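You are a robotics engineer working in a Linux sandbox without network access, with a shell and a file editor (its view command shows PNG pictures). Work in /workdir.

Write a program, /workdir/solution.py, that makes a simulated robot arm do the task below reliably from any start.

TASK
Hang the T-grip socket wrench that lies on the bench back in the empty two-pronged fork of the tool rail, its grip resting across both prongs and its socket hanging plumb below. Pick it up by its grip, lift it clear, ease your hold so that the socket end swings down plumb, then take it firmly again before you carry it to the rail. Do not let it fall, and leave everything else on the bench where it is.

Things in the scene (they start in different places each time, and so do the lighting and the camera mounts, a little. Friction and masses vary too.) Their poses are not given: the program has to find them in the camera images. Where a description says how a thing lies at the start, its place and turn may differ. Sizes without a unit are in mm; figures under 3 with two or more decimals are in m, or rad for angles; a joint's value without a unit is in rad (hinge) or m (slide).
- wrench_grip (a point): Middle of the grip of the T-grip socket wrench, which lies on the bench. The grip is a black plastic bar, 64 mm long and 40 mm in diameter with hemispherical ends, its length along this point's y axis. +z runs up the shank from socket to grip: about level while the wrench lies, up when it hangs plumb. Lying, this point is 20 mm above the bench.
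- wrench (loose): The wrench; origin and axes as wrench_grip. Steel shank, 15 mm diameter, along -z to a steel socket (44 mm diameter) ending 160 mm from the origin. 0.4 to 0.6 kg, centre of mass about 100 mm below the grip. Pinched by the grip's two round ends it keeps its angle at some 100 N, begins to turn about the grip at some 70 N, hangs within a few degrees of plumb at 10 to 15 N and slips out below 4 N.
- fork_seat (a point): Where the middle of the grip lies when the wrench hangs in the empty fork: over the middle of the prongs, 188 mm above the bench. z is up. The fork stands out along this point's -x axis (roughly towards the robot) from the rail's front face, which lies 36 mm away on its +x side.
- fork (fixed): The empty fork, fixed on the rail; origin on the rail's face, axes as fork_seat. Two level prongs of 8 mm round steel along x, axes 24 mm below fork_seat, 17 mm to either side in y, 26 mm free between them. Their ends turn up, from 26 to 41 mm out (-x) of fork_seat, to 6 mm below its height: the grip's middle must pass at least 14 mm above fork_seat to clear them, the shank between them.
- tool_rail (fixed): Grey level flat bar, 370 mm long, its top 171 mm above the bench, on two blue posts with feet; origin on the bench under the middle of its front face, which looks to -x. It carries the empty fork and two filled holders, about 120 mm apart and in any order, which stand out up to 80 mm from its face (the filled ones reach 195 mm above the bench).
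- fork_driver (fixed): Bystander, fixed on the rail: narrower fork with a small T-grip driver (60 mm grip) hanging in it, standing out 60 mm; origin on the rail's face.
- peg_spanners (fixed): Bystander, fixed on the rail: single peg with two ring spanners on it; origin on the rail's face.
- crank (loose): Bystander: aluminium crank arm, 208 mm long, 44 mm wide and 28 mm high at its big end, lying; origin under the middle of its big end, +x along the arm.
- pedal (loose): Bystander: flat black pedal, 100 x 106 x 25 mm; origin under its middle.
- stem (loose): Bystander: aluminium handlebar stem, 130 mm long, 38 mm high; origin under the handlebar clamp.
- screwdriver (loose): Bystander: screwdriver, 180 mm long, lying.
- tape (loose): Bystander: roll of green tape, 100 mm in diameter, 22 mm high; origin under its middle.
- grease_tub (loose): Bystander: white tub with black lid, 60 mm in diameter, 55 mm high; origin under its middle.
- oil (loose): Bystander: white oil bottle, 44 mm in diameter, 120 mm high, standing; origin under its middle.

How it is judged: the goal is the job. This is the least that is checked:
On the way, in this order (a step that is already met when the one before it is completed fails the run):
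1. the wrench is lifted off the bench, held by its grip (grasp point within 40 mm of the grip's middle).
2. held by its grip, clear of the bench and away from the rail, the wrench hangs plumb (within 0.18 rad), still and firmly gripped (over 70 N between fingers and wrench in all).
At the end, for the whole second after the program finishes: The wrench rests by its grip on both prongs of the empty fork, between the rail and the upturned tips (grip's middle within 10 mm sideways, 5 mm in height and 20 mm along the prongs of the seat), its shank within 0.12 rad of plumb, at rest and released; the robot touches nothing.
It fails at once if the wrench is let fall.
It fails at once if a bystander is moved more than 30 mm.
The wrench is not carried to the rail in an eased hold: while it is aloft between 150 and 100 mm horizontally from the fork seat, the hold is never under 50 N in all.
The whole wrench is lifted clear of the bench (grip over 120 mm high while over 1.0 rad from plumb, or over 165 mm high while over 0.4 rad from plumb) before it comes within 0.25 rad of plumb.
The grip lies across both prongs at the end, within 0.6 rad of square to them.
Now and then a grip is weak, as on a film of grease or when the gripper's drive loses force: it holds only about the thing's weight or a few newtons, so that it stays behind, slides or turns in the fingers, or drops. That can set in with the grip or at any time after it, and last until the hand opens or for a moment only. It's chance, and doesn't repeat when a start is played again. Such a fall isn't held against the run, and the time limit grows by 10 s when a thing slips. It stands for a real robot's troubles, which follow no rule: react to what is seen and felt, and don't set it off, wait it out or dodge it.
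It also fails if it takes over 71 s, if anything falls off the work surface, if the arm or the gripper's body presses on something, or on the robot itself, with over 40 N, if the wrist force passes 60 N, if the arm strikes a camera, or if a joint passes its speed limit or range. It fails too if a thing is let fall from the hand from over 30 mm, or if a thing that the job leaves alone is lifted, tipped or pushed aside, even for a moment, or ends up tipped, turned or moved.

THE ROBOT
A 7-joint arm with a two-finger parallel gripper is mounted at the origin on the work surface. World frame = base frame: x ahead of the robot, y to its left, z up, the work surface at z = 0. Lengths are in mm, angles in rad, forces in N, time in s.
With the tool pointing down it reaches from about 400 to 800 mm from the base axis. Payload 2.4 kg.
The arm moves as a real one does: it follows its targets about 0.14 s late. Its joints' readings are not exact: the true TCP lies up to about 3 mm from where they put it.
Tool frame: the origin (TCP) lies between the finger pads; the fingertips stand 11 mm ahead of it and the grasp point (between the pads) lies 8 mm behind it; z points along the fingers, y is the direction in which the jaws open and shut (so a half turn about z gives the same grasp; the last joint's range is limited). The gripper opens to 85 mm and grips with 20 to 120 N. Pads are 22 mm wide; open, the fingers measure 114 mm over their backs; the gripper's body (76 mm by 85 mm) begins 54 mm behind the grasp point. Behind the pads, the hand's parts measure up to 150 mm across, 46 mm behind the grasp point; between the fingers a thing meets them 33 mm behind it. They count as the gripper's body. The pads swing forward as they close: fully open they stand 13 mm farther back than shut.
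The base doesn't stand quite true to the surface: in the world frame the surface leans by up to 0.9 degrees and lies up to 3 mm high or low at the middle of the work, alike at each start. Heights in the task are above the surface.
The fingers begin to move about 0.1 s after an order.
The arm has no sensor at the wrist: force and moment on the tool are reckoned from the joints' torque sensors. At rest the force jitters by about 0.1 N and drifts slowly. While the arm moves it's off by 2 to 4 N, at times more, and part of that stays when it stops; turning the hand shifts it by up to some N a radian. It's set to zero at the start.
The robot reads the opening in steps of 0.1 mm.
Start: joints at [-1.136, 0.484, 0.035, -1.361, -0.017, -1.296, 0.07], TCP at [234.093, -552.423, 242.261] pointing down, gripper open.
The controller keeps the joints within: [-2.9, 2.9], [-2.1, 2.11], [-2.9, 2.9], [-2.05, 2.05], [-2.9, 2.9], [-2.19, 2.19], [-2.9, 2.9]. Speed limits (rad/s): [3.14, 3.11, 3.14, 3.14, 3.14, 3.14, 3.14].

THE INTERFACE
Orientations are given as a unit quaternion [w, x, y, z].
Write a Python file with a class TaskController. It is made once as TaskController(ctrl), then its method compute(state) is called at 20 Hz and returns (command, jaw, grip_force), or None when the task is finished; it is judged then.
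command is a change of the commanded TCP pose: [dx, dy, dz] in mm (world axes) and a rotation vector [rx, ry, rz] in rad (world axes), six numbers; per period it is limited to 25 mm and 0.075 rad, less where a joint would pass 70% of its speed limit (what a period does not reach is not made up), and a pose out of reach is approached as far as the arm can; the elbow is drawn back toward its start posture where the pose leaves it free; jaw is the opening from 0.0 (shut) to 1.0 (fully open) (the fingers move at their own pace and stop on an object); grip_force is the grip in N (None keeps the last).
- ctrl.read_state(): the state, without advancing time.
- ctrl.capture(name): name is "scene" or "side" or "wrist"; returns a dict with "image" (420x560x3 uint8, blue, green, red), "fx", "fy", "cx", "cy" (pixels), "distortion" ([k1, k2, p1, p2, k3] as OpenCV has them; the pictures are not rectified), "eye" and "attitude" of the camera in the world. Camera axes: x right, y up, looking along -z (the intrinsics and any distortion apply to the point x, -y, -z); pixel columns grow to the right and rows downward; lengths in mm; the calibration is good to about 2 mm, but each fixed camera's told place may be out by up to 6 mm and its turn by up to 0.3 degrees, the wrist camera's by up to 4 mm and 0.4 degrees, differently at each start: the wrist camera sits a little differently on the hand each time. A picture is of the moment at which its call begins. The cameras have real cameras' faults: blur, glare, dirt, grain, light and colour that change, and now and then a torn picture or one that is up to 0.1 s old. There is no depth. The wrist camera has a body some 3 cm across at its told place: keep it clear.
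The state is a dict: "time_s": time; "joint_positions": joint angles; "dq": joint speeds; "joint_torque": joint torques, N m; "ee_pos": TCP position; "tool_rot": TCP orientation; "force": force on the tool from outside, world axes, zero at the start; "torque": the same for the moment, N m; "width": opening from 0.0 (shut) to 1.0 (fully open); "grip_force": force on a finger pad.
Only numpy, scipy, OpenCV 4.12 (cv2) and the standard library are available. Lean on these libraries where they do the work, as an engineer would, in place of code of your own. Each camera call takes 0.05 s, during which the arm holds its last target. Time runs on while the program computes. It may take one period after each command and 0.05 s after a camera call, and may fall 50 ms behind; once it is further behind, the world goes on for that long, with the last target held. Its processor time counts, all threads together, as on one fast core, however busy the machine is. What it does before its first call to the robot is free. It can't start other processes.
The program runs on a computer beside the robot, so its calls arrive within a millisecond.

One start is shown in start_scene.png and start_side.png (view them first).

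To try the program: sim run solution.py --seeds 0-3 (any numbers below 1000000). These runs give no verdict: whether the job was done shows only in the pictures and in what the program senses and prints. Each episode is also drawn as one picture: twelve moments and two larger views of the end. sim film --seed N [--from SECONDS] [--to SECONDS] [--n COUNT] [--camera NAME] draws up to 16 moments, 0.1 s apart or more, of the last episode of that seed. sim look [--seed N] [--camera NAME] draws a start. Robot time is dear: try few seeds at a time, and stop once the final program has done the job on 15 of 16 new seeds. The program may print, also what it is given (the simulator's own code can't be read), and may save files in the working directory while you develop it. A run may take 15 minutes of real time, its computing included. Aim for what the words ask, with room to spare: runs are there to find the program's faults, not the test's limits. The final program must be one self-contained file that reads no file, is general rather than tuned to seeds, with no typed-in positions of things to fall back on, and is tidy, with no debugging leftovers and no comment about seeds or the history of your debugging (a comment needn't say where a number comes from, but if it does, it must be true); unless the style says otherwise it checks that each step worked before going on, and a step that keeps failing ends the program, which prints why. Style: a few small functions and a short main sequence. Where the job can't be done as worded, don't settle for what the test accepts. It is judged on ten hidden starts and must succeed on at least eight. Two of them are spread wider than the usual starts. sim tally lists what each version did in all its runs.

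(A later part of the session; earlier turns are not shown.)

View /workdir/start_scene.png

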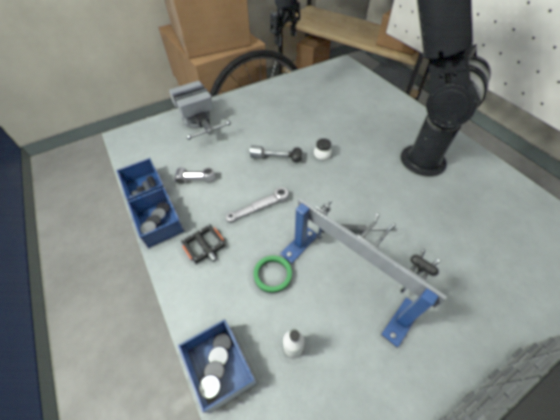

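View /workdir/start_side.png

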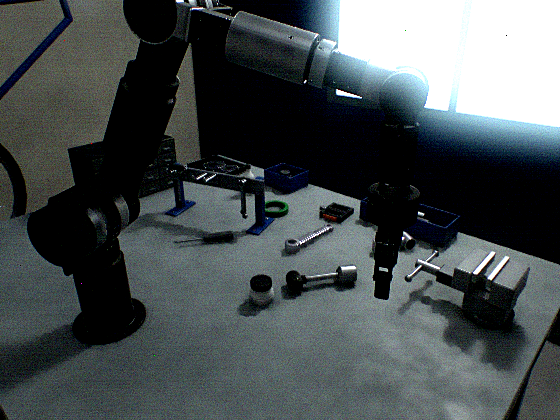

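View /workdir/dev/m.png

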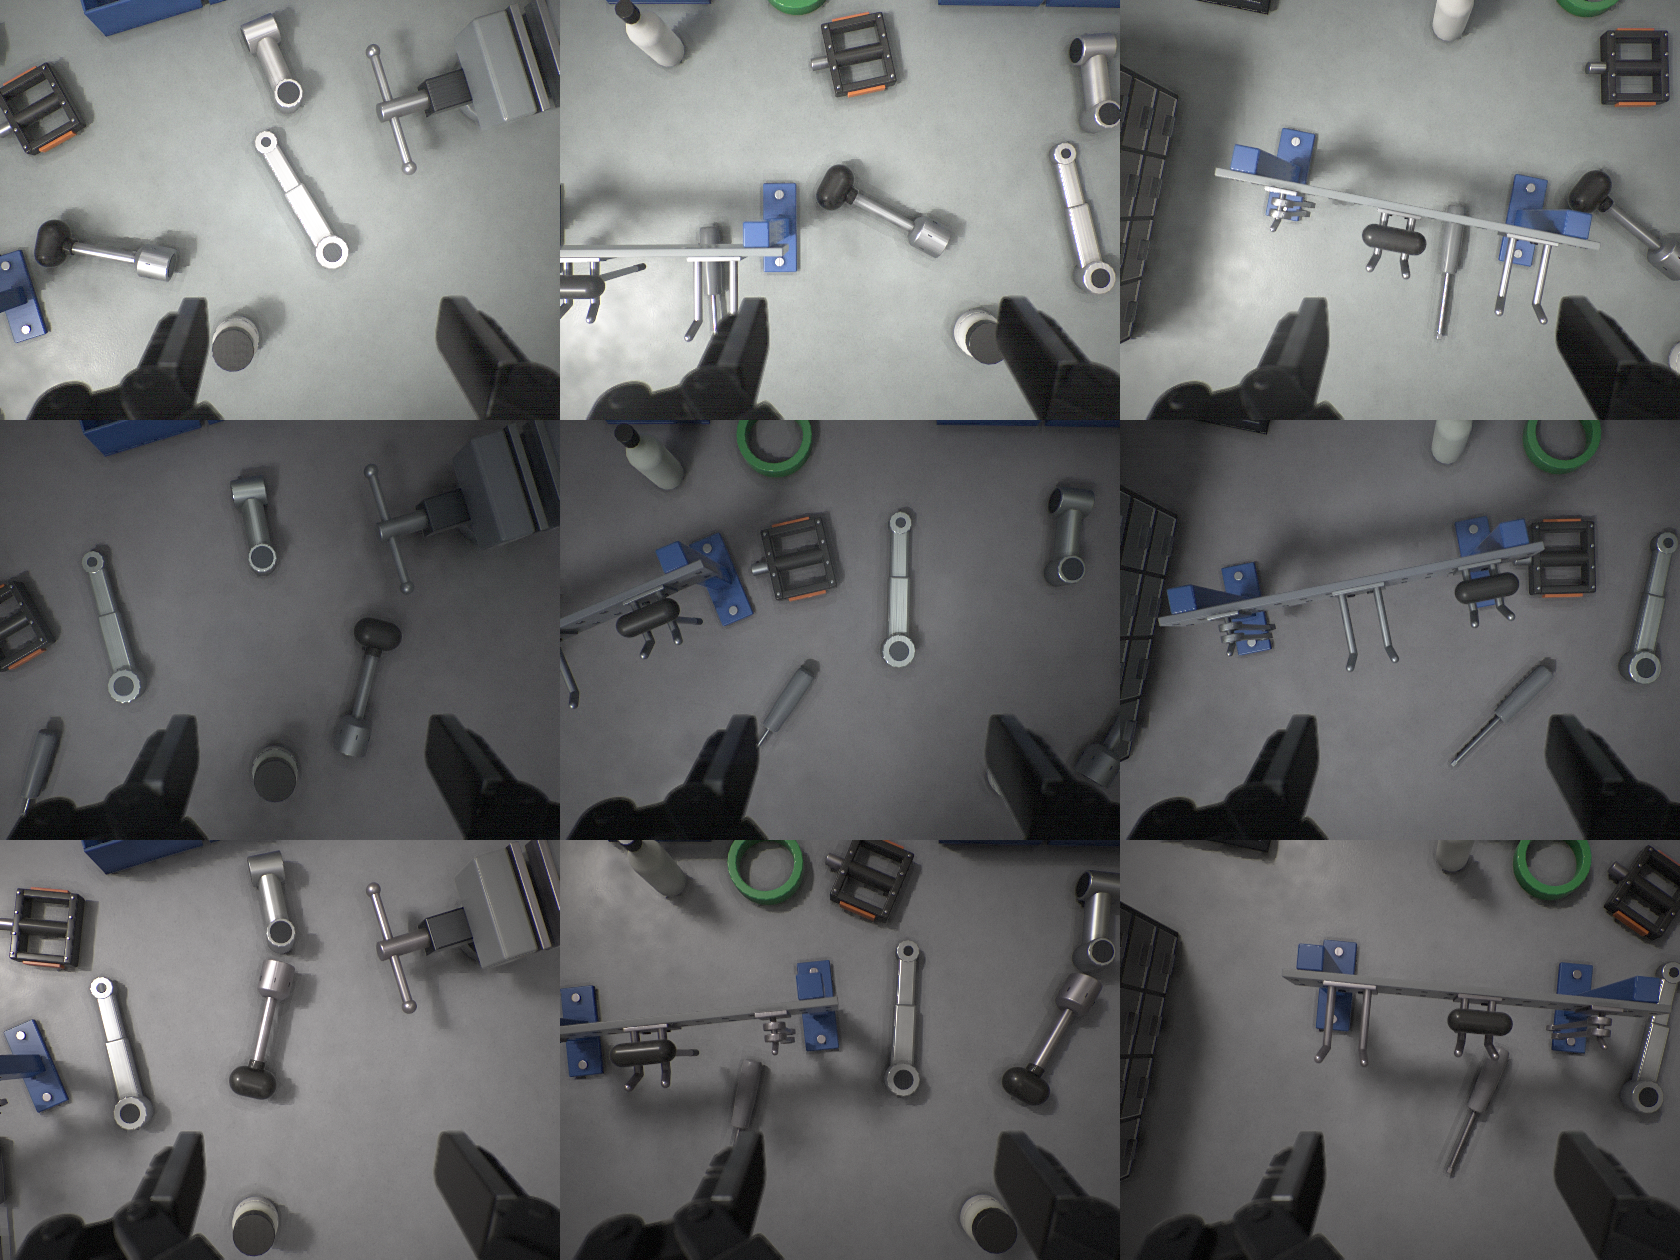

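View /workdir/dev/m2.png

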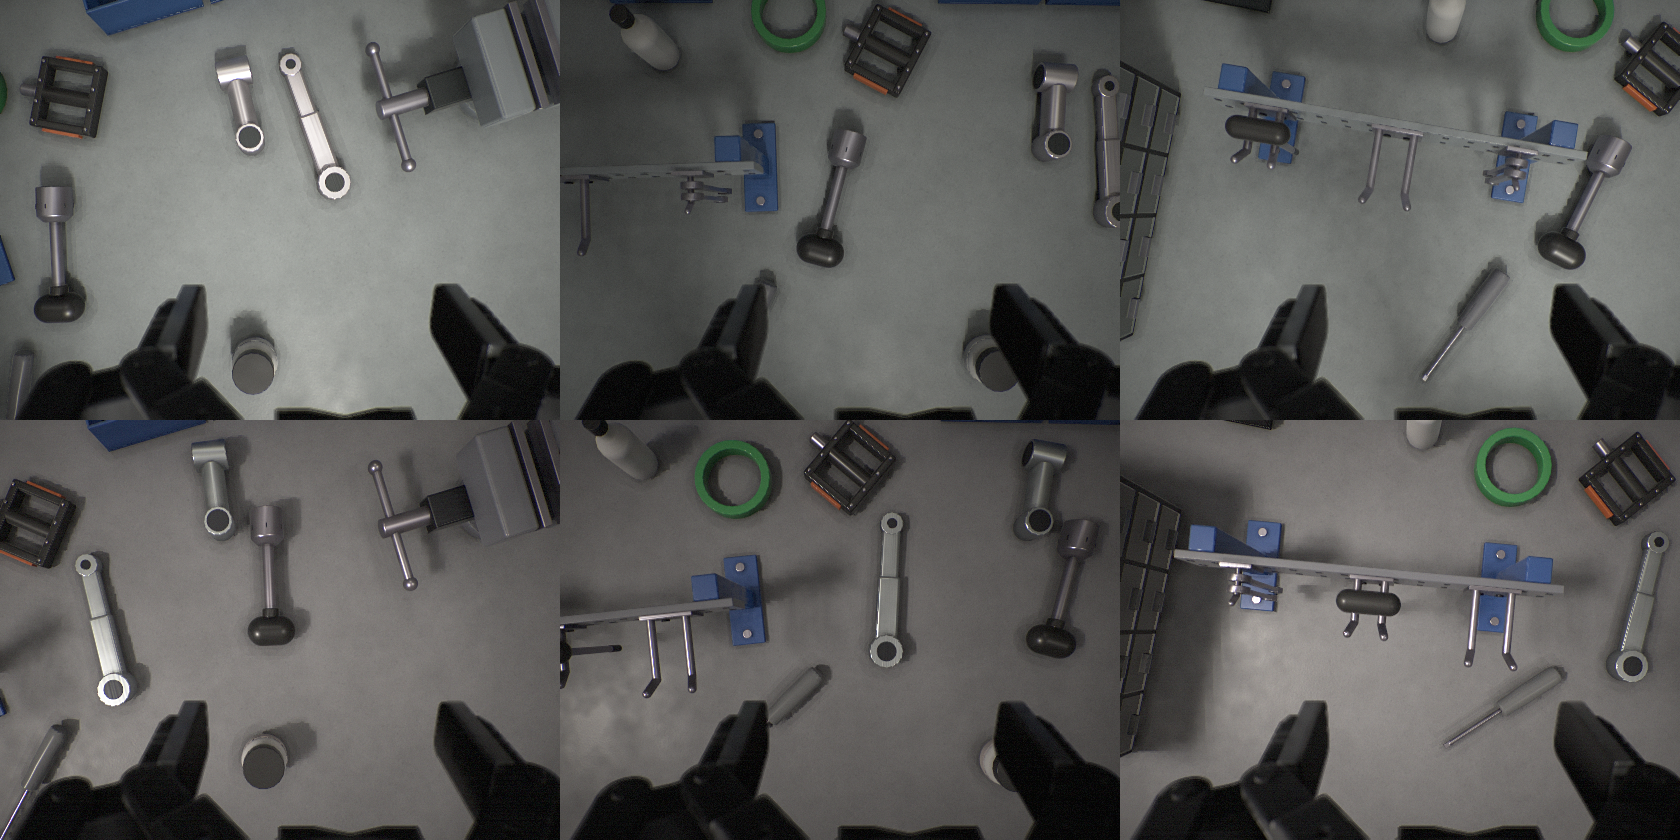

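```bash
cd /workdir; cat > dev/u.py <<'E'
import pickle,numpy as np,cv2,glob
from scipy.spatial.transform import Rotation as R
q=lambda a:R.from_quat(a,scalar_first=True)
def proj(c,P):
    P=np.asarray(P,float);x=q(c['attitude']).inv().apply(P.reshape(-1,3)-c['eye'])*[1,-1,-1]
    K=np.array([[c['fx'],0,c['cx']],[0,c['fy'],c['cy']],[0,0,1]])
    return cv2.projectPoints(x,np.zeros(3),np.zeros(3),K,c['distortion'])[0].reshape(P.shape[:-1]+(2,))
def bp(c,u,v,z):
    r=q(c['attitude']).apply([(u-c['cx'])/c['fx'],-(v-c['cy'])/c['fy'],-1]);return (c['eye']+r*(z-c['eye'][2])/r[2])
def ortho(c,o,yaw,z,hx,hy,s):
    a,b=np.meshgrid(np.arange(-hx,hx,s),np.arange(-hy,hy,s))
    P=np.stack([o[0]+a*np.cos(yaw)+b*np.sin(yaw),o[1]+a*np.sin(yaw)-b*np.cos(yaw),a*0+z],-1)
    return cv2.remap(c['image'],proj(c,P).astype('f4'),None,cv2.INTER_CUBIC)
def load(p): return [pickle.load(open(f,'rb')) for f in sorted(glob.glob('/workdir/data/'+p))]
E
cat > dev/t.py <<'E'
from u import *
D=load('sv*')
for sh,_ in D:
  for w in sh[2:4]:
    T=q(w['st']['tool_rot']);print(T.inv().apply(w['eye']-w['st']['ee_pos']).round(2),(T.inv()*q(w['attitude'])).as_rotvec().round(4),w['fx'],w['cx'],w['cy'])
c=D[2][0][3]; g=bp(c,252,241,20); s=bp(c,276,138,20); print(g,s); yaw=np.arctan2(*(s-g)[1::-1])
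A=ortho(c,g+80*(s-g)/np.linalg.norm(s-g),yaw,20,125,50,.25)
c=D[4][0][5]; a=bp(c,54,135,171); b=bp(c,443,172,171); print(a,b,np.linalg.norm(a-b)); yaw=np.arctan2(*(a-b)[1::-1]);print(yaw)
B=ortho(c,(a+b)/2,yaw,167,250,100,.5);C=ortho(c,(a+b)/2,yaw,6,250,100,.5)
cv2.imwrite('m.png',cv2.convertScaleAbs(np.vstack([A,B,C]),alpha=1.5))
cv2.imwrite('m2.png',np.vstack([cv2.resize(cv2.convertScaleAbs(D[i][0][3]['image'][270:,100:],alpha=2),None,fx=3,fy=3,interpolation=cv2.INTER_CUBIC) for i in (1,3)]))
for sh,_ in D:
    w=sh[3];T=q(w['st']['tool_rot']);print(proj(w,w['st']['ee_pos']+T.apply([[x,y,-2] for y in(-42.5,42.5) for x in (11,-11)])).round(1).tolist())
E
cd dev; python3 t.py
```

View /workdir/dev/m.png

View /workdir/dev/m2.png

```text
[  85.66  -13.96 -132.21] [2.0392 2.0394 0.3434] 405.74625 280.305 209.92
[  85.66  -13.95 -132.22] [2.0392 2.0394 0.3434] 405.74625 280.305 209.92
[  85.65  -13.95 -132.21] [2.0391 2.0394 0.3434] 405.74625 280.305 209.92
[  85.65  -13.95 -132.21] [2.0391 2.0394 0.3434] 405.74625 280.305 209.92
[  85.66  -13.95 -132.22] [2.0391 2.0395 0.3434] 405.74625 280.305 209.92
[  85.65  -13.95 -132.21] [2.0392 2.0394 0.3434] 405.74625 280.305 209.92
[  85.65  -13.95 -132.22] [2.0392 2.0394 0.3434] 405.74625 280.305 209.92
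[  85.65  -13.94 -132.21] [2.0391 2.0395 0.3434] 405.74625 280.305 209.92
[  85.66  -13.95 -132.22] [2.0392 2.0394 0.3434] 405.74625 280.305 209.92
[  85.66  -13.94 -132.21] [2.0391 2.0394 0.3434] 405.74625 280.305 209.92
[ 490.07081619 -250.89296007   20.        ] [ 610.04012731 -321.23073539   20.        ]
[520.60753912 462.5564348  171.        ] [558.71501556  96.3102962  171.        ] 368.2233205536738
1.6744720784511802
[[201.3, 286.2], [205.0, 337.1], [435.0, 286.0], [427.6, 336.8]]
[[201.3, 286.2], [205.0, 337.1], [435.0, 286.0], [427.6, 336.8]]
[[201.3, 286.2], [205.0, 337.1], [435.0, 286.0], [427.6, 336.8]]
[[201.3, 286.2], [205.0, 337.1], [434.9, 286.0], [427.6, 336.8]]
[[201.3, 286.2], [205.0, 337.1], [434.9, 286.0], [427.6, 336.8]]
```

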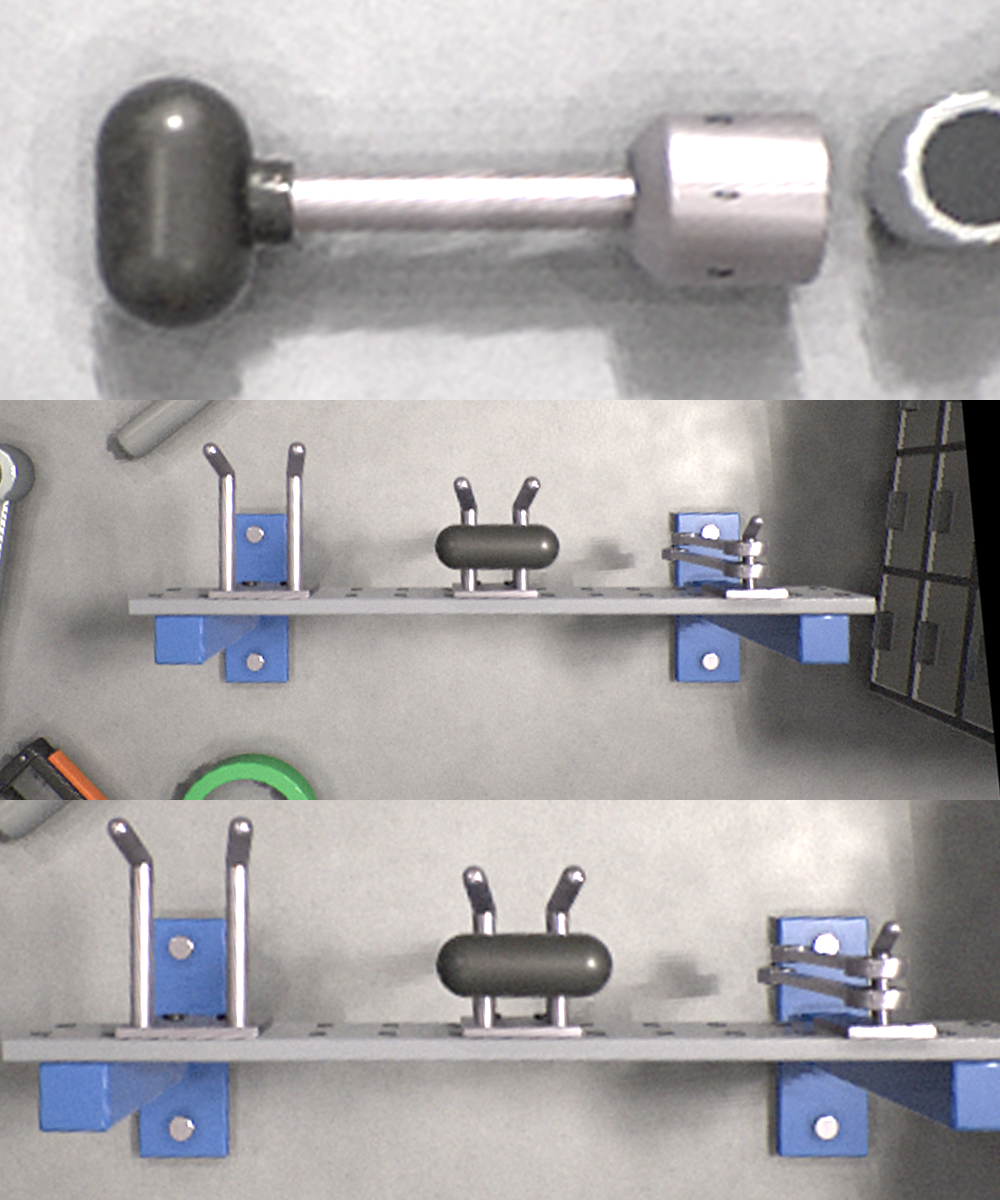

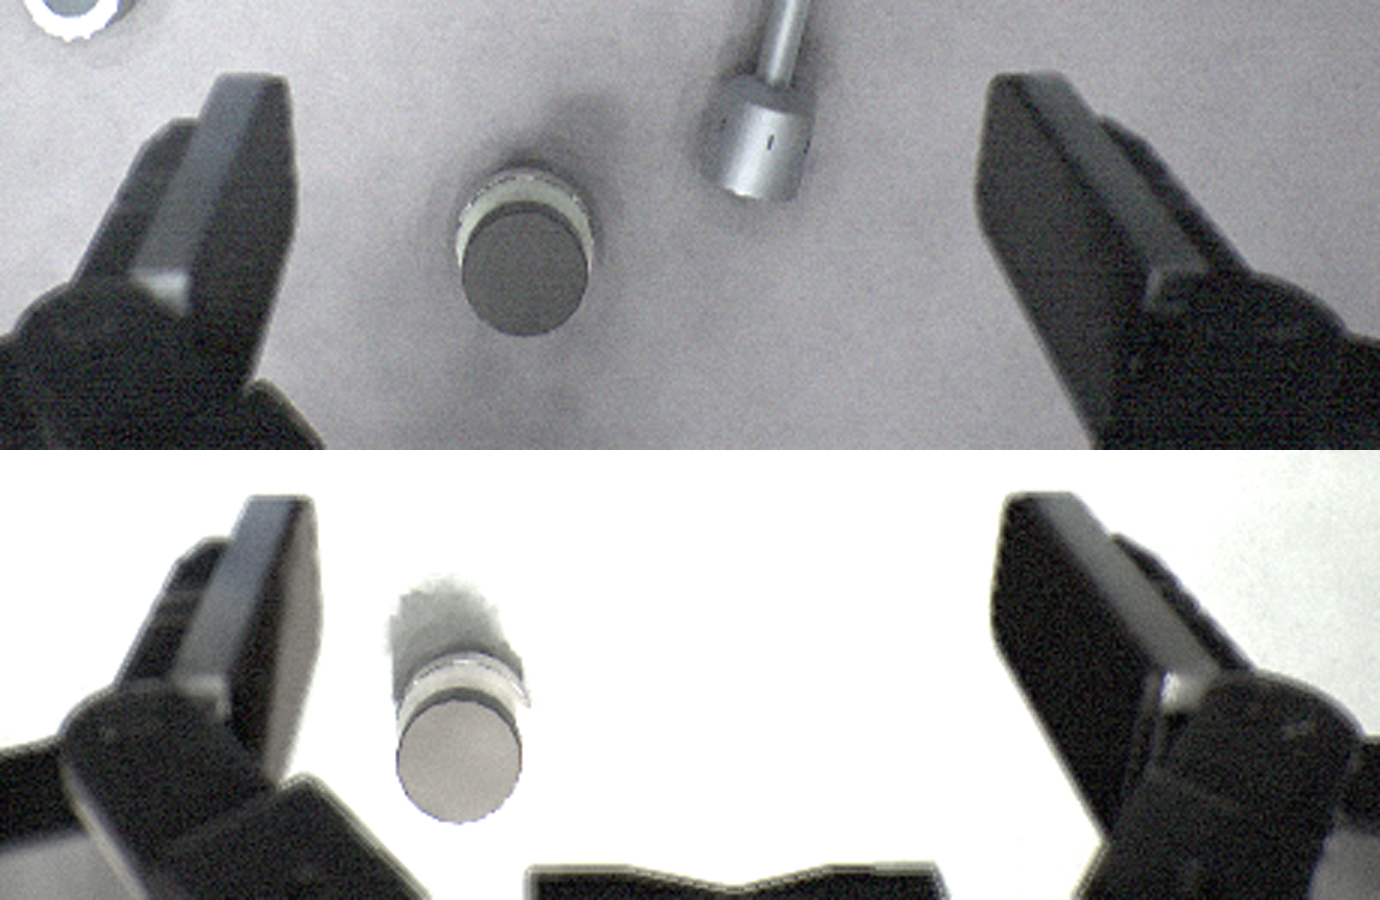

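```bash
cd /workdir; cat > dev/vis.py <<'E'
import cv2
import numpy as np
from scipy import ndimage
from scipy.optimize import differential_evolution
from scipy.spatial.transform import Rotation

cv2.setNumThreads(1)

# Shapes (mm), each in its own frame; a rod is (one end, other end, radius).
GRIP_RADIUS, GRIP_LENGTH, WRENCH_LENGTH = 20.0, 64.0, 160.0
WRENCH_RODS = [((0, 0, -32), (0, 0, -110), 7.5), ((0, 0, -124), (0, 0, -158), 22.0)]
FORK_RODS = [rod for s in (-1, 1) for rod in (((28, 17 * s, -24), (-23, 17 * s, -24), 4.0),
                                              ((-28, 17.6 * s, -22), (-41, 22 * s, -10), 4.0))]
SEAT_HEIGHT, SEAT_TO_RAIL, HOLDER_PITCH = 188.0, 36.0, 120.0
FOOT_CENTRES, FOOT_SIZE, FOOT_TOP = ((18, -160), (18, 160)), (120, 45), 6.0
PAD_EDGES = [((11, 44.5, -2), (11, 48, -2), (0, 0, 1)), ((8, 42.5, -2), (-8, 42.5, -2), (0, -1, 0)),
             ((-11, 42.5, -7), (-11, 42.5, -30), (0, -1, 0))]
FINGER_PIXELS = [[(0, 372), (115, 345), (170, 272), (222, 272), (232, 420), (0, 420)],
                 [(412, 272), (478, 272), (560, 345), (560, 420), (445, 420), (412, 345)],
                 [(232, 400), (445, 400), (445, 420), (232, 420)]]

# The bench map: its corner, cell size (mm) and cells along x and y.
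MAP_CORNER, MAP_CELL, MAP_SHAPE = np.array([150.0, -750.0]), 2.5, (280, 580)


class Pose:
    """A rigid frame: position p (mm) and rotation r."""

    def __init__(self, p, r=Rotation.identity()):
        self.p, self.r = np.array(p, float), r

    def __mul__(self, other):
        return Pose(self.at(other.p), self.r * other.r)

    def at(self, points):
        return np.asarray(points, float) @ self.r.as_matrix().T + self.p

    def inv(self):
        return Pose(-self.r.inv().apply(self.p), self.r.inv())

    def axis(self, index):
        return self.r.as_matrix()[:, index]

    def yaw(self):
        """Heading of the frame, taken from its y axis."""
        y = self.axis(1)
        return np.arctan2(-y[0], y[1])


def turn(yaw, pitch=0.0):
    return Rotation.from_euler("ZY", [yaw, pitch])


def pose_of(position, quaternion):
    return Pose(position, Rotation.from_quat(quaternion, scalar_first=True))


def unit(v):
    return v / (np.linalg.norm(v, axis=-1, keepdims=True) + 1e-9)


class View:
    """A rectified wrist picture with its camera pose and its field of edges."""

    def __init__(self, shot, tool):
        self.k = np.array([[shot["fx"], 0, shot["cx"]], [0, shot["fy"], shot["cy"]], [0, 0, 1]])
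        self.image = cv2.undistort(shot["image"], self.k, np.asarray(shot["distortion"]))
        self.camera, self.tool = pose_of(shot["eye"], shot["attitude"]), tool
        grey = cv2.cvtColor(self.image, cv2.COLOR_BGR2GRAY).astype(np.float32)
        self.shade = np.log(cv2.GaussianBlur(grey, (0, 0), 0.9) + 10)
        slope = np.dstack([cv2.Sobel(self.shade, -1, 1, 0), cv2.Sobel(self.shade, -1, 0, 1)]) / 8
        self.edges = slope / (np.linalg.norm(slope, axis=2, keepdims=True) + 0.035)
        self.clear = cv2.fillPoly(np.ones_like(grey), [np.array(p) for p in FINGER_PIXELS], 0)

    def pixels(self, points):
        ray = (self.camera.inv().at(points) * [1, -1, -1]) @ self.k.T
        return (ray[..., :2] / np.maximum(ray[..., 2:], 1)).astype(np.float32)

    def from_above(self, layer, height):
        """A layer of the picture laid onto the bench map at a height, and where it is valid."""
        cells = np.moveaxis(np.indices(MAP_SHAPE), 0, -1)
        pixels = self.pixels(np.dstack([MAP_CORNER + MAP_CELL * cells, np.full(MAP_SHAPE, height)]))
        return (cv2.remap(layer, pixels, None, cv2.INTER_LINEAR, borderMode=cv2.BORDER_REPLICATE),
                cv2.remap(self.clear, pixels, None, cv2.INTER_NEAREST) > 0)


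# An outline is (points, outward normals, whether the inside is the darker side), seen from an eye.
def rod_outline(rods, eye, count=14):
    parts = []
    for a, b, radius in rods:
        axis = np.linspace(a, b, count)
        side = unit(np.cross(np.subtract(b, a), axis - eye))
        parts += [(axis + s * radius * side, s * side, np.zeros(count, bool)) for s in (-1, 1)]
    return [np.concatenate(column) for column in zip(*parts)]


def wrench_outline(eye):
    across = unit(np.cross([0, 1, 0], eye))
    angles = np.linspace(0, 2 * np.pi, 40, endpoint=False) + 0.08
    normals = np.outer(np.cos(angles), across) + np.outer(np.sin(angles), unit(np.cross(eye, across)))
    points = GRIP_RADIUS * normals + np.outer(np.sign(normals[:, 1]), [0, GRIP_LENGTH / 2 - GRIP_RADIUS, 0])
    grip = points, normals, np.ones(len(points), bool)
    return [np.concatenate(column) for column in zip(grip, rod_outline(WRENCH_RODS, eye))]


def hanging_outline(eye):
    return rod_outline(WRENCH_RODS, eye)


def fork_outline(eye):
    return [np.concatenate(column) for column in zip(rod_outline(FORK_RODS[0::2], eye, 20),
                                                     rod_outline(FORK_RODS[1::2], eye, 8))]


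def pads_outline(eye):
    parts = []
    for a, b, outward in PAD_EDGES:
        points = np.linspace(a, b, 10)
        for mirror in ([1, 1, 1], [1, -1, 1]):
            side = unit(np.cross(np.subtract(b, a) * mirror, points * mirror - eye))
            side *= np.sign(side @ np.multiply(outward, mirror))[:, None]
            parts.append((points * mirror, side, np.ones(10, bool)))
    return [np.concatenate(column) for column in zip(*parts)]


def edge_score(view, outline, pose, offsets):
    """How well the outline lies on the picture's edges, for each (shift, rotation vector) of pose."""
    points, normals, dark = outline
    rotations = Rotation.from_rotvec(offsets[:, 3:]).as_matrix().transpose(0, 2, 1)
    inner, outer = (view.pixels(pose.at(p @ rotations + offsets[:, None, :3])) for p in (points, points + normals))
    normal = unit(outer - inner)
    edge = cv2.remap(view.edges, inner, None, cv2.INTER_LINEAR)
    along = edge[..., 0] * normal[..., 0] + edge[..., 1] * normal[..., 1]
    across = edge[..., 0] * normal[..., 1] - edge[..., 1] * normal[..., 0]
    return (np.where(dark, along, np.abs(along)) - np.abs(across)).mean(axis=1)


def fit(views, outline_of, pose, span):
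    """The best pose within +-span (x, y, z, rx, ry, rz in its own frame), and its score (-1..1)."""
    outlines = [outline_of(pose.inv().at(view.camera.p)) for view in views]
    basis = np.diag(span)[np.flatnonzero(span)]

    def cost(x):
        return -np.mean([edge_score(v, o, pose, x.T @ basis) for v, o in zip(views, outlines)], axis=0)

    best = differential_evolution(cost, [(-1, 1)] * len(basis), x0=np.zeros(len(basis)), popsize=20, maxiter=40,
                                  tol=0.004, polish=False, vectorized=True, updating="deferred", rng=0)
    offset = best.x @ basis
    return pose * Pose(offset[:3], Rotation.from_rotvec(offset[3:])), -best.fun


def camera_offset(views):
    """How far the camera sits from its told place (tool frame), judged by the open finger pads."""
    seen = [(v.tool.inv() * fit([v], pads_outline, v.tool, [6, 6, 6, 0, 0, 0])[0]).p for v in views]
    return -np.median(seen, axis=0)


def dark_spots(view, height, count):
    """The places that look most like a dark grip at this height."""
    shade, valid = view.from_above(view.shade, height)
    contrast = cv2.medianBlur(shade, 5)
    contrast = cv2.blur(cv2.morphologyEx(contrast, cv2.MORPH_BLACKHAT, np.ones((27, 27))) * valid, (13, 13))
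    peaks = np.argwhere((contrast == ndimage.maximum_filter(contrast, 17)) & (contrast > 0.15) & valid)
    peaks = peaks[np.argsort(-contrast[tuple(peaks.T)])[:count]]
    return [np.r_[MAP_CORNER + MAP_CELL * peak, height] for peak in peaks]


def best_wrench(view, height, pitch):
    """The best (pose, score) in one picture of a wrench with its grip at this height and pitch."""
    shifts = np.mgrid[-6:7:3, -6:7:3, 0:1].reshape(3, -1).T
    spins = np.outer(np.linspace(-np.pi, np.pi, 120, endpoint=False), [0, 0, 1])
    offsets = np.hstack([np.repeat(shifts, len(spins), axis=0), np.tile(spins, (len(shifts), 1))])
    lean = Pose([0, 0, 0], turn(0, pitch))
    found = [(None, -1.0)]
    for spot in dark_spots(view, height, 5):
        points, normals, dark = wrench_outline(lean.inv().at([0, 0, view.camera.p[2]]))
        scores = edge_score(view, (lean.at(points), lean.at(normals), dark), Pose(spot), offsets)
        best = offsets[scores.argmax()]
        found.append((Pose(spot + best[:3], turn(best[5], pitch)), scores.max()))
    return found


def find_rail(views):
    """The rail's frame, from its two blue feet, and the share of them that matches."""
    blue, seen = np.zeros((2, *MAP_SHAPE), np.float32)
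    for view in views:
        b, _, r = cv2.split(cv2.GaussianBlur(view.image, (0, 0), 1).astype(np.float32))
        tint = (b - r) / (b + r + 10)
        layer, valid = view.from_above(np.float32(tint - np.median(tint) > 0.13), FOOT_TOP)
        blue += layer * valid
        seen += valid
    blue /= np.maximum(seen, 1)
    half, best = 90, (None, -1.0)
    cells = np.dstack([*(np.indices((2 * half + 1,) * 2) - half) * MAP_CELL, np.zeros((2 * half + 1,) * 2)])
    for yaw in np.arange(-0.9, 0.9, 0.03):
        local = Pose([0, 0, 0], turn(-yaw)).at(cells)[..., :2]
        outside = np.min([(np.abs(local - c) - np.divide(FOOT_SIZE, 2)).max(axis=2) for c in FOOT_CENTRES], axis=0)
        feet, border = outside < 0, (outside > 0) & (outside < 15)
        match = cv2.filter2D(blue, -1, feet / feet.sum() - border / border.sum(), borderType=cv2.BORDER_CONSTANT)
        _, score, _, cell = cv2.minMaxLoc(match)
        if score > best[1]:
            best = Pose([*(MAP_CORNER + MAP_CELL * np.array(cell[::-1])), 0], turn(yaw)), score
    return best
E
cat > dev/t.py <<'E'
from u import *
from vis import *
import time
def mk(c): return View(c,pose_of(c['st']['ee_pos'],c['st']['tool_rot']))
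def draw(v,of,pose,im,col=(0,0,255),s=1):
    for p in v.pixels(pose.at(of(pose.inv().at(v.camera.p))[0])): cv2.circle(im,tuple(np.round((p+.5)*s-.5).astype(int).tolist()),1,col,-1)
if __name__=='__main__':
  D=load('sv*');rows=[]
  for sh,_ in D:
    t=time.process_time();V=[mk(c) for c in sh[2:6]]; ims=[v.image.copy() for v in V]
    for v,im in zip(V,ims):
        p,s=fit([v],pads_outline,v.tool,[6,6,6,0,0,0]);print('pads',(v.tool.inv()*p).p.round(1),round(s,2));draw(v,pads_outline,p,im,(0,255,0))
    print(time.process_time()-t);t=time.process_time()
    off=camera_offset(V)
    for v in V: v.camera.p+=v.tool.r.apply(off)
    t=time.process_time()
    for v,im in zip(V,ims):
        F=sorted(best_wrench(v,20,np.pi/2),key=lambda f:-f[1])[:2]
        for p,s in F:
            if p is None: continue
            p2,s2=fit([v],wrench_outline,p,[10,5,5,.08,0,0]);print('  wr',p2.p.round(),round(s,2),round(s2,2),end='')
            if s2>.3: draw(v,wrench_outline,p2,im)
        print()
    print(time.process_time()-t);t=time.process_time()
    rail,s=find_rail(V);print('rail',rail.p,rail.yaw(),s,time.process_time()-t);t=time.process_time()
    for y in(-120,0,120):
        p,s=fit(V[3:],fork_outline,rail*Pose([-36,y,188]),[10,14,0,0,0,.06]);print('  fork',(rail.inv()*p).p.round(1),round(s,2));draw(V[3],fork_outline,p,ims[3])
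    print(time.process_time()-t)
    rows.append(np.hstack(ims[1:]))
  cv2.imwrite('m.png',np.vstack(rows[:3]))
E
cd dev; OMP_NUM_THREADS=1 python3 t.py
```

View /workdir/dev/m.png

```text
pads [-1.8  1.8 -3.9] 0.73
pads [-1.8  1.9 -3.7] 0.7
pads [-1.7  1.8 -3.9] 0.68
pads [-1.9  1.8 -3.9] 0.75
0.426539507
  wr [ 450. -375.   25.] 0.09 0.06  wr [ 441. -359.   13.] 0.07 0.12
  wr [569.  -4.  29.] 0.26 0.39  wr [ 614. -570.   17.] 0.16 0.17
  wr [568.   1.  10.] 0.5 0.54  wr [ 746. -308.   23.] 0.14 0.14
  wr [569.  -1.  10.] 0.39 0.42  wr [469. 230.  19.] 0.1 0.16
3.5821630659999997
rail [497.5 235.    0. ] 7.771561172376096e-16 0.5838819146156311 3.060014367999999
  fork [ -37.4 -121.3  188. ] 0.59
  fork [-39.3 -13.9 188. ] 0.07
  fork [-43.4 130.5 188. ] 0.09
0.25425774900000064
pads [-1.3 -2.1 -2.7] 0.7
pads [-1.2 -2.1 -2.8] 0.7
pads [-0.6 -2.1 -3.8] 0.63
pads [-0.9 -2.3 -3.3] 0.72
0.2574697429999997
  wr [ 461. -431.   15.] 0.29 0.32  wr [ 365. -293.   12.] 0.13 0.1
  wr [ 477. -422.   10.] 0.45 0.53  wr [ 521. -109.   19.] 0.2 0.24
  wr [616. 147.  10.] 0.19 0.25  wr [654.  87.  27.] 0.08 0.14
  wr [646.  18.  14.] 0.18 0.24  wr [520. 447.  28.] 0.14 0.19
2.859670072
rail [527.5 292.5   0. ] 0.3900000000000011 0.563360333442688 2.6911990689999996
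  fork [ -35.7 -118.2  188. ] 0.03
  fork [-36.3  -7.6 188. ] 0.64
  fork [-36.2 109.  188. ] 0.04
0.2984427529999998
pads [ 1.   0.4 -5.1] 0.72
pads [ 0.9  0.4 -4.9] 0.73
pads [ 0.5  0.9 -4.3] 0.52
pads [ 0.8  0.5 -4.5] 0.72
0.24402916799999907

  wr [ 488. -251.   10.] 0.34 0.53  wr [717. -87.  13.] 0.15 0.25
  wr [ 488. -252.   10.] 0.41 0.55  wr [530. 319.  30.] 0.33 0.36
  wr [530. 318.  30.] 0.22 0.24  wr [552. 134.  10.] 0.18 0.2
2.037540019999998
rail [560. 180.   0.] 0.09000000000000087 0.5764045715332031 2.630290707999997
  fork [ -46.  -120.2  188. ] 0.06
  fork [-35.1   1.  188. ] 0.05
  fork [-38.7 119.1 188. ] 0.52
0.2696831059999987
pads [0.8 0.7 0.8] 0.7
pads [0.6 0.8 1. ] 0.72
pads [ 1.2  0.7 -0.6] 0.6
pads [0.8 0.6 0.7] 0.72
0.22642707900000048

  wr [499.  15.  14.] 0.45 0.39  wr [ 377. -202.   29.] 0.14 0.19
  wr [502.  21.  11.] 0.43 0.44  wr [779. -62.  29.] 0.13 0.15
  wr [500.  29.  13.] 0.38 0.42  wr [561. 411.  30.] 0.11 0.15
2.0700525869999993
rail [570.  262.5   0. ] 0.0300000000000008 0.4868442118167877 2.6026638569999996
  fork [ -39.8 -114.4  188. ] 0.14
  fork [-37.3  -4.  188. ] 0.54
  fork [-41. 111. 188.] 0.06
0.28593103099999695
pads [ 2.9  1.4 -0.6] 0.71
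pads [ 2.9  1.4 -0.7] 0.71
pads [ 3.   1.2 -0.8] 0.74
pads [ 2.8  1.3 -0.5] 0.74
0.21395566300000013
  wr [ 365. -303.   11.] 0.14 0.16
  wr [ 520. -285.   10.] 0.28 0.54  wr [ 606. -572.   10.] 0.17 0.16
  wr [ 518. -286.   10.] 0.35 0.56  wr [588. 106.  10.] 0.15 0.21
  wr [564. 484.  17.] 0.18 0.21  wr [754. -57.  14.] 0.16 0.16
2.4047559460000016
rail [537.5 280.    0. ] 0.12000000000000087 0.6007059216499329 2.6408223040000003
  fork [ -38.8 -120.   188. ] 0.61
  fork [-37.2  -5.9 188. ] 0.01
  fork [-34.8 112.4 188. ] 0.15
0.2681994709999991
```

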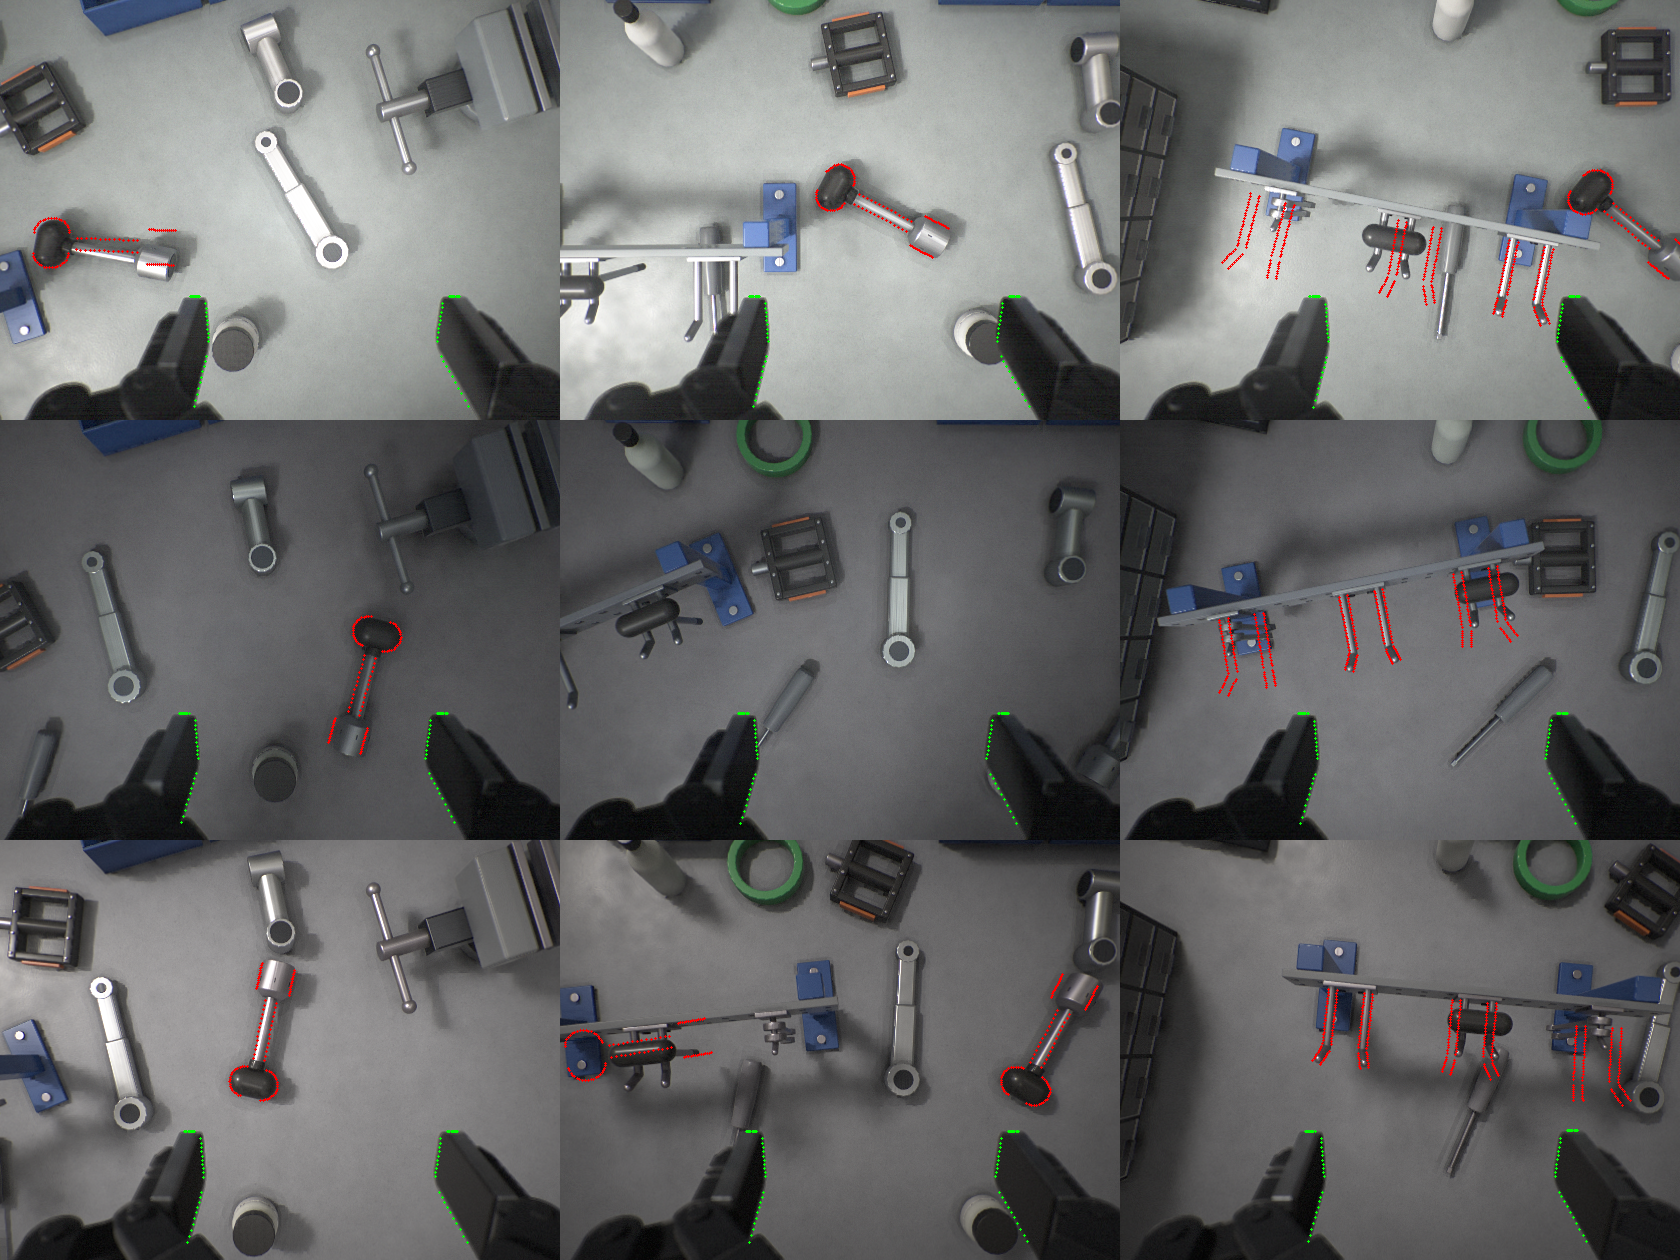

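```bash
cd /workdir/dev; python3 - <<'E'
s=open('vis.py').read()
def rep(a,b,new):
    global s
    i=s.index(a); j=s.index(b,i) if b else len(s); s=s[:i]+new+s[j:]
rep('class View','# An outline','''class View:
    """A rectified wrist picture with its camera pose and its field of edges."""

    def __init__(self, shot, tool):
        self.k = np.array([[shot["fx"], 0, shot["cx"]], [0, shot["fy"], shot["cy"]], [0, 0, 1]])
        image = cv2.undistort(shot["image"], self.k, np.asarray(shot["distortion"]))
        self.image = cv2.GaussianBlur(image.astype(np.float32), (0, 0), 0.9)
        self.camera, self.tool = pose_of(shot["eye"], shot["attitude"]), tool
        grey = cv2.cvtColor(self.image, cv2.COLOR_BGR2GRAY)
        gx, gy = cv2.Sobel(grey, -1, 1, 0, scale=1 / 8), cv2.Sobel(grey, -1, 0, 1, scale=1 / 8)
        scale = cv2.magnitude(gx, gy) + 0.035 * (cv2.blur(grey, (31, 31)) + 10)
        self.edges = cv2.merge([gx / scale, gy / scale])
        self.clear = cv2.fillPoly(np.ones_like(grey), [np.array(p) for p in FINGER_PIXELS], 0)

    def projection(self, pose):
        """The 3x4 matrix from a frame's points to homogeneous pixels."""
        seen = self.camera.inv() * pose
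        return self.k @ np.diag([1, -1, -1]) @ np.column_stack([seen.r.as_matrix(), seen.p])

    def from_above(self, layer, height):
        """A layer of the picture laid onto the bench map at a height, and where it is valid."""
        warp = self.projection(Pose([*MAP_CORNER, height]))[:, [1, 0, 3]] * [MAP_CELL, MAP_CELL, 1]
        flags = cv2.INTER_LINEAR | cv2.WARP_INVERSE_MAP
        return (cv2.warpPerspective(layer, warp, MAP_SHAPE[::-1], flags=flags, borderMode=cv2.BORDER_REPLICATE),
                cv2.warpPerspective(self.clear, warp, MAP_SHAPE[::-1], flags=flags) > 0.99)


''')
rep('def wrench_outline','def hanging_outline','''def grip_outline(eye):
    across = unit(np.cross([0, 1, 0], eye))
    angles = np.linspace(0, 2 * np.pi, 40, endpoint=False) + 0.08
    normals = np.outer(np.cos(angles), across) + np.outer(np.sin(angles), unit(np.cross(eye, across)))
    points = GRIP_RADIUS * normals + np.outer(np.sign(normals[:, 1]), [0, GRIP_LENGTH / 2 - GRIP_RADIUS, 0])
    return points, normals, np.ones(len(points), bool)


def wrench_outline(eye):
    return [np.concatenate(column) for column in zip(grip_outline(eye), rod_outline(WRENCH_RODS, eye))]


''')
rep('def edge_score','def fit','''def edge_score(view, outline, pose, offsets):
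    """How well the outline lies on the picture's edges, for each (shift, rotation vector) of pose."""
    points, normals, dark = outline
    projection = view.projection(pose)
    linear = np.float32(projection[:, :3] @ Rotation.from_rotvec(offsets[:, 3:]).as_matrix())
    origin = np.float32(offsets[:, :3] @ projection[:, :3].T + projection[:, 3])
    rays = linear @ np.float32(points.T) + origin[..., None]
    outward = linear @ np.float32(normals.T)
    u, v = rays[:, 0] / rays[:, 2], rays[:, 1] / rays[:, 2]
    nu, nv = outward[:, 0] - u * outward[:, 2], outward[:, 1] - v * outward[:, 2]
    gu, gv = cv2.split(cv2.remap(view.edges, u, v, cv2.INTER_LINEAR))
    along, across = gu * nu + gv * nv, gu * nv - gv * nu
    return ((np.where(dark, along, np.abs(along)) - np.abs(across)) / cv2.magnitude(nu, nv)).mean(axis=1)


''')
rep('def dark_spots',None,'''def dark_spots(view, height, count):
    """The places that look most like a dark grip at this height."""
    shade, valid = view.from_above(np.log(np.maximum.reduce(cv2.split(view.image)) + 10), height)
    contrast = cv2.morphologyEx(cv2.medianBlur(shade, 5), cv2.MORPH_BLACKHAT, np.ones((27, 27)))
    contrast = cv2.blur(contrast * valid, (13, 13))
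    peaks = np.argwhere((contrast == cv2.dilate(contrast, np.ones((17, 17)))) & (contrast > 0.1) & valid)
    peaks = peaks[np.argsort(-contrast[tuple(peaks.T)])[:count]]
    return [np.r_[MAP_CORNER + MAP_CELL * peak, height] for peak in peaks]


def scan_level(view, outline_of, pose, shifts, yaws):
    """The best pose, and its score, on a grid of level shifts and turns about the vertical."""
    points, normals, dark = outline_of(pose.inv().at(view.camera.p))
    offsets = np.stack(np.meshgrid(shifts, shifts, 0, 0, 0, yaws), axis=-1).reshape(-1, 6)
    scores = edge_score(view, (pose.r.apply(points), pose.r.apply(normals), dark), Pose(pose.p), offsets)
    best = offsets[scores.argmax()]
    return Pose(pose.p + best[:3], turn(best[5]) * pose.r), scores.max()


def wrench_candidates(view, height, pitch):
    """(pose, score) of whatever looks like the wrench with its grip at this height and this pitch."""
    for spot in dark_spots(view, height, 8):
        pose, score = scan_level(view, grip_outline, Pose(spot, turn(0, pitch)),
                                 np.arange(-14, 15, 2), np.arange(0, np.pi, 0.26))
        if score > 0.3:
            for half_turn in (0, np.pi):
                guess, score = scan_level(view, wrench_outline, pose, [-2, 0, 2],
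                                          half_turn + np.arange(-0.4, 0.4, 0.015))
                if score > 0.25:
                    yield guess, score


def find_rail(views):
    """The rail's frame, from its two blue feet, and how well they match (0..1)."""
    blue, seen = np.zeros((2, *MAP_SHAPE), np.float32)
    for view in views:
        b, _, r = cv2.split(view.image)
        tint = (b - r) / (b + r + 10)
        layer, valid = view.from_above(np.float32(tint - np.median(tint[::4, ::4]) > 0.13), FOOT_TOP)
        blue += layer * valid
        seen += valid
    blue, cell, half = cv2.pyrDown(blue / np.maximum(seen, 1)), 2 * MAP_CELL, 45
    x, y = (np.indices((2 * half + 1,) * 2) - half) * cell
    outside = np.maximum(np.abs(x - FOOT_CENTRE[0]) - FOOT_SIZE[0] / 2,
                         np.abs(np.abs(y) - FOOT_CENTRE[1]) - FOOT_SIZE[1] / 2)
    feet, border = outside < 0, (outside > 0) & (outside < 16)
    template, best = np.float32(feet / feet.sum() - border / border.sum()), (None, -1.0)
    for yaw in np.arange(-1.0, 1.0, 0.03):
        turned = cv2.warpAffine(template, cv2.getRotationMatrix2D((half, half), np.degrees(yaw), 1), template.shape)
        _, score, _, place = cv2.minMaxLoc(cv2.filter2D(blue, -1, turned, borderType=cv2.BORDER_CONSTANT))
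        if score > best[1]:
            best = Pose([*(MAP_CORNER + cell * np.array(place[::-1])), 0], turn(yaw)), score
    return best
''')
s=s.replace('FOOT_CENTRES, FOOT_SIZE, FOOT_TOP = ((18, -160), (18, 160))','FOOT_CENTRE, FOOT_SIZE, FOOT_TOP = (18, 160)').replace('from scipy import ndimage\n','')
open('vis.py','w').write(s)
s=open('t.py').read()
s=s.replace('best_wrench(','wrench_candidates(').replace("for p in v.pixels(pose.at(of(pose.inv().at(v.camera.p))[0])):","P=of(pose.inv().at(v.camera.p))[0];h=np.c_[P,np.ones(len(P))]@v.projection(pose).T\n    for p in h[:,:2]/h[:,2:]:").replace("v.image.copy()","v.image.astype('u1')")
open('t.py','w').write(s)
E
OMP_NUM_THREADS=1 python3 t.py
```

```text
pads [-2.   1.9 -3.4] 0.73
pads [-2.1  1.9 -3.3] 0.7
pads [-2.   1.9 -3.5] 0.68
pads [-2.3  2.  -3.1] 0.75
0.18042375

  wr [570.   7.  10.] 0.5 0.55
  wr [568.   2.  10.] 0.5 0.52  wr [568.   2.  10.] 0.27 0.3
  wr [569.  -2.  10.] 0.39 0.42
0.52184642
rail [500. 235.   0.] -0.00999999999999912 0.5248254537582397 1.024126462
  fork [ -38.6 -121.7  188. ] 0.58
  fork [-41.9 -14.  188. ] 0.07
  fork [-45.4 130.5 188. ] 0.08
0.13310062999999994
pads [-1.4 -2.1 -2.5] 0.71
pads [-1.3 -2.1 -2.6] 0.71
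pads [-1.1 -1.9 -3. ] 0.63
pads [-1.3 -2.1 -2.7] 0.72
0.17972062099999997

  wr [ 477. -422.   10.] 0.49 0.52  wr [ 477. -423.   13.] 0.28 0.32


0.28558018200000035
rail [530. 290.   0.] 0.41000000000000125 0.48017579317092896 1.134476774
  fork [ -39.1 -114.2  188. ] 0.03
  fork [-37.5  -3.5 188. ] 0.64
  fork [-40.4 108.4 188. ] 0.06
0.15713105800000005
pads [ 0.6  0.7 -3.8] 0.73
pads [ 0.4  0.7 -3.6] 0.73
pads [ 0.3  1.  -3.5] 0.53
pads [ 0.3  0.6 -3.4] 0.72
0.17525149700000053

  wr [ 489. -249.   10.] 0.52 0.57  wr [ 489. -250.   18.] 0.37 0.38


0.3186630709999996
rail [560. 180.   0.] 0.11000000000000099 0.5389540791511536 1.0008354600000002
  fork [ -44.9 -118.7  188. ] 0.04
  fork [-35.    1.8 188. ] 0.06
  fork [-36.3 120.3 188. ] 0.51
0.16309893800000008
pads [0.7 0.7 1. ] 0.71
pads [0.5 0.8 1.3] 0.73
pads [ 1.   0.8 -0.1] 0.59
pads [0.5 0.7 1.3] 0.73
0.17171315300000067

  wr [480.  25.  10.] 0.35 0.58  wr [486.  12.  29.] 0.28 0.3
  wr [480.  22.  10.] 0.58 0.6  wr [479.  21.  11.] 0.35 0.37
  wr [481.  18.  11.] 0.27 0.5
0.5643776650000003
rail [570. 260.   0.] 0.020000000000000906 0.42297911643981934 1.1336262639999992
  fork [ -38.6 -112.3  188. ] 0.13
  fork [-37.1  -1.7 188. ] 0.53
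  fork [-42.  113.3 188. ] 0.06
0.18462249699999944
pads [ 2.5  1.5 -0. ] 0.72
pads [ 2.8  1.4 -0.5] 0.72
pads [ 2.8  1.3 -0.4] 0.73
pads [ 2.7  1.4 -0.3] 0.74
0.2098743909999996

  wr [ 520. -284.   10.] 0.5 0.54  wr [ 519. -284.   14.] 0.27 0.29
  wr [ 518. -286.   11.] 0.31 0.53  wr [ 517. -282.   19.] 0.29 0.3

0.469471046999999
rail [540. 280.   0.] 0.11000000000000099 0.5505580902099609 1.019471759
  fork [ -40.1 -120.2  188. ] 0.61
  fork [-39.5  -5.9 188. ] 0.01
  fork [-38.4 112.5 188. ] 0.14
0.1463759660000008
```

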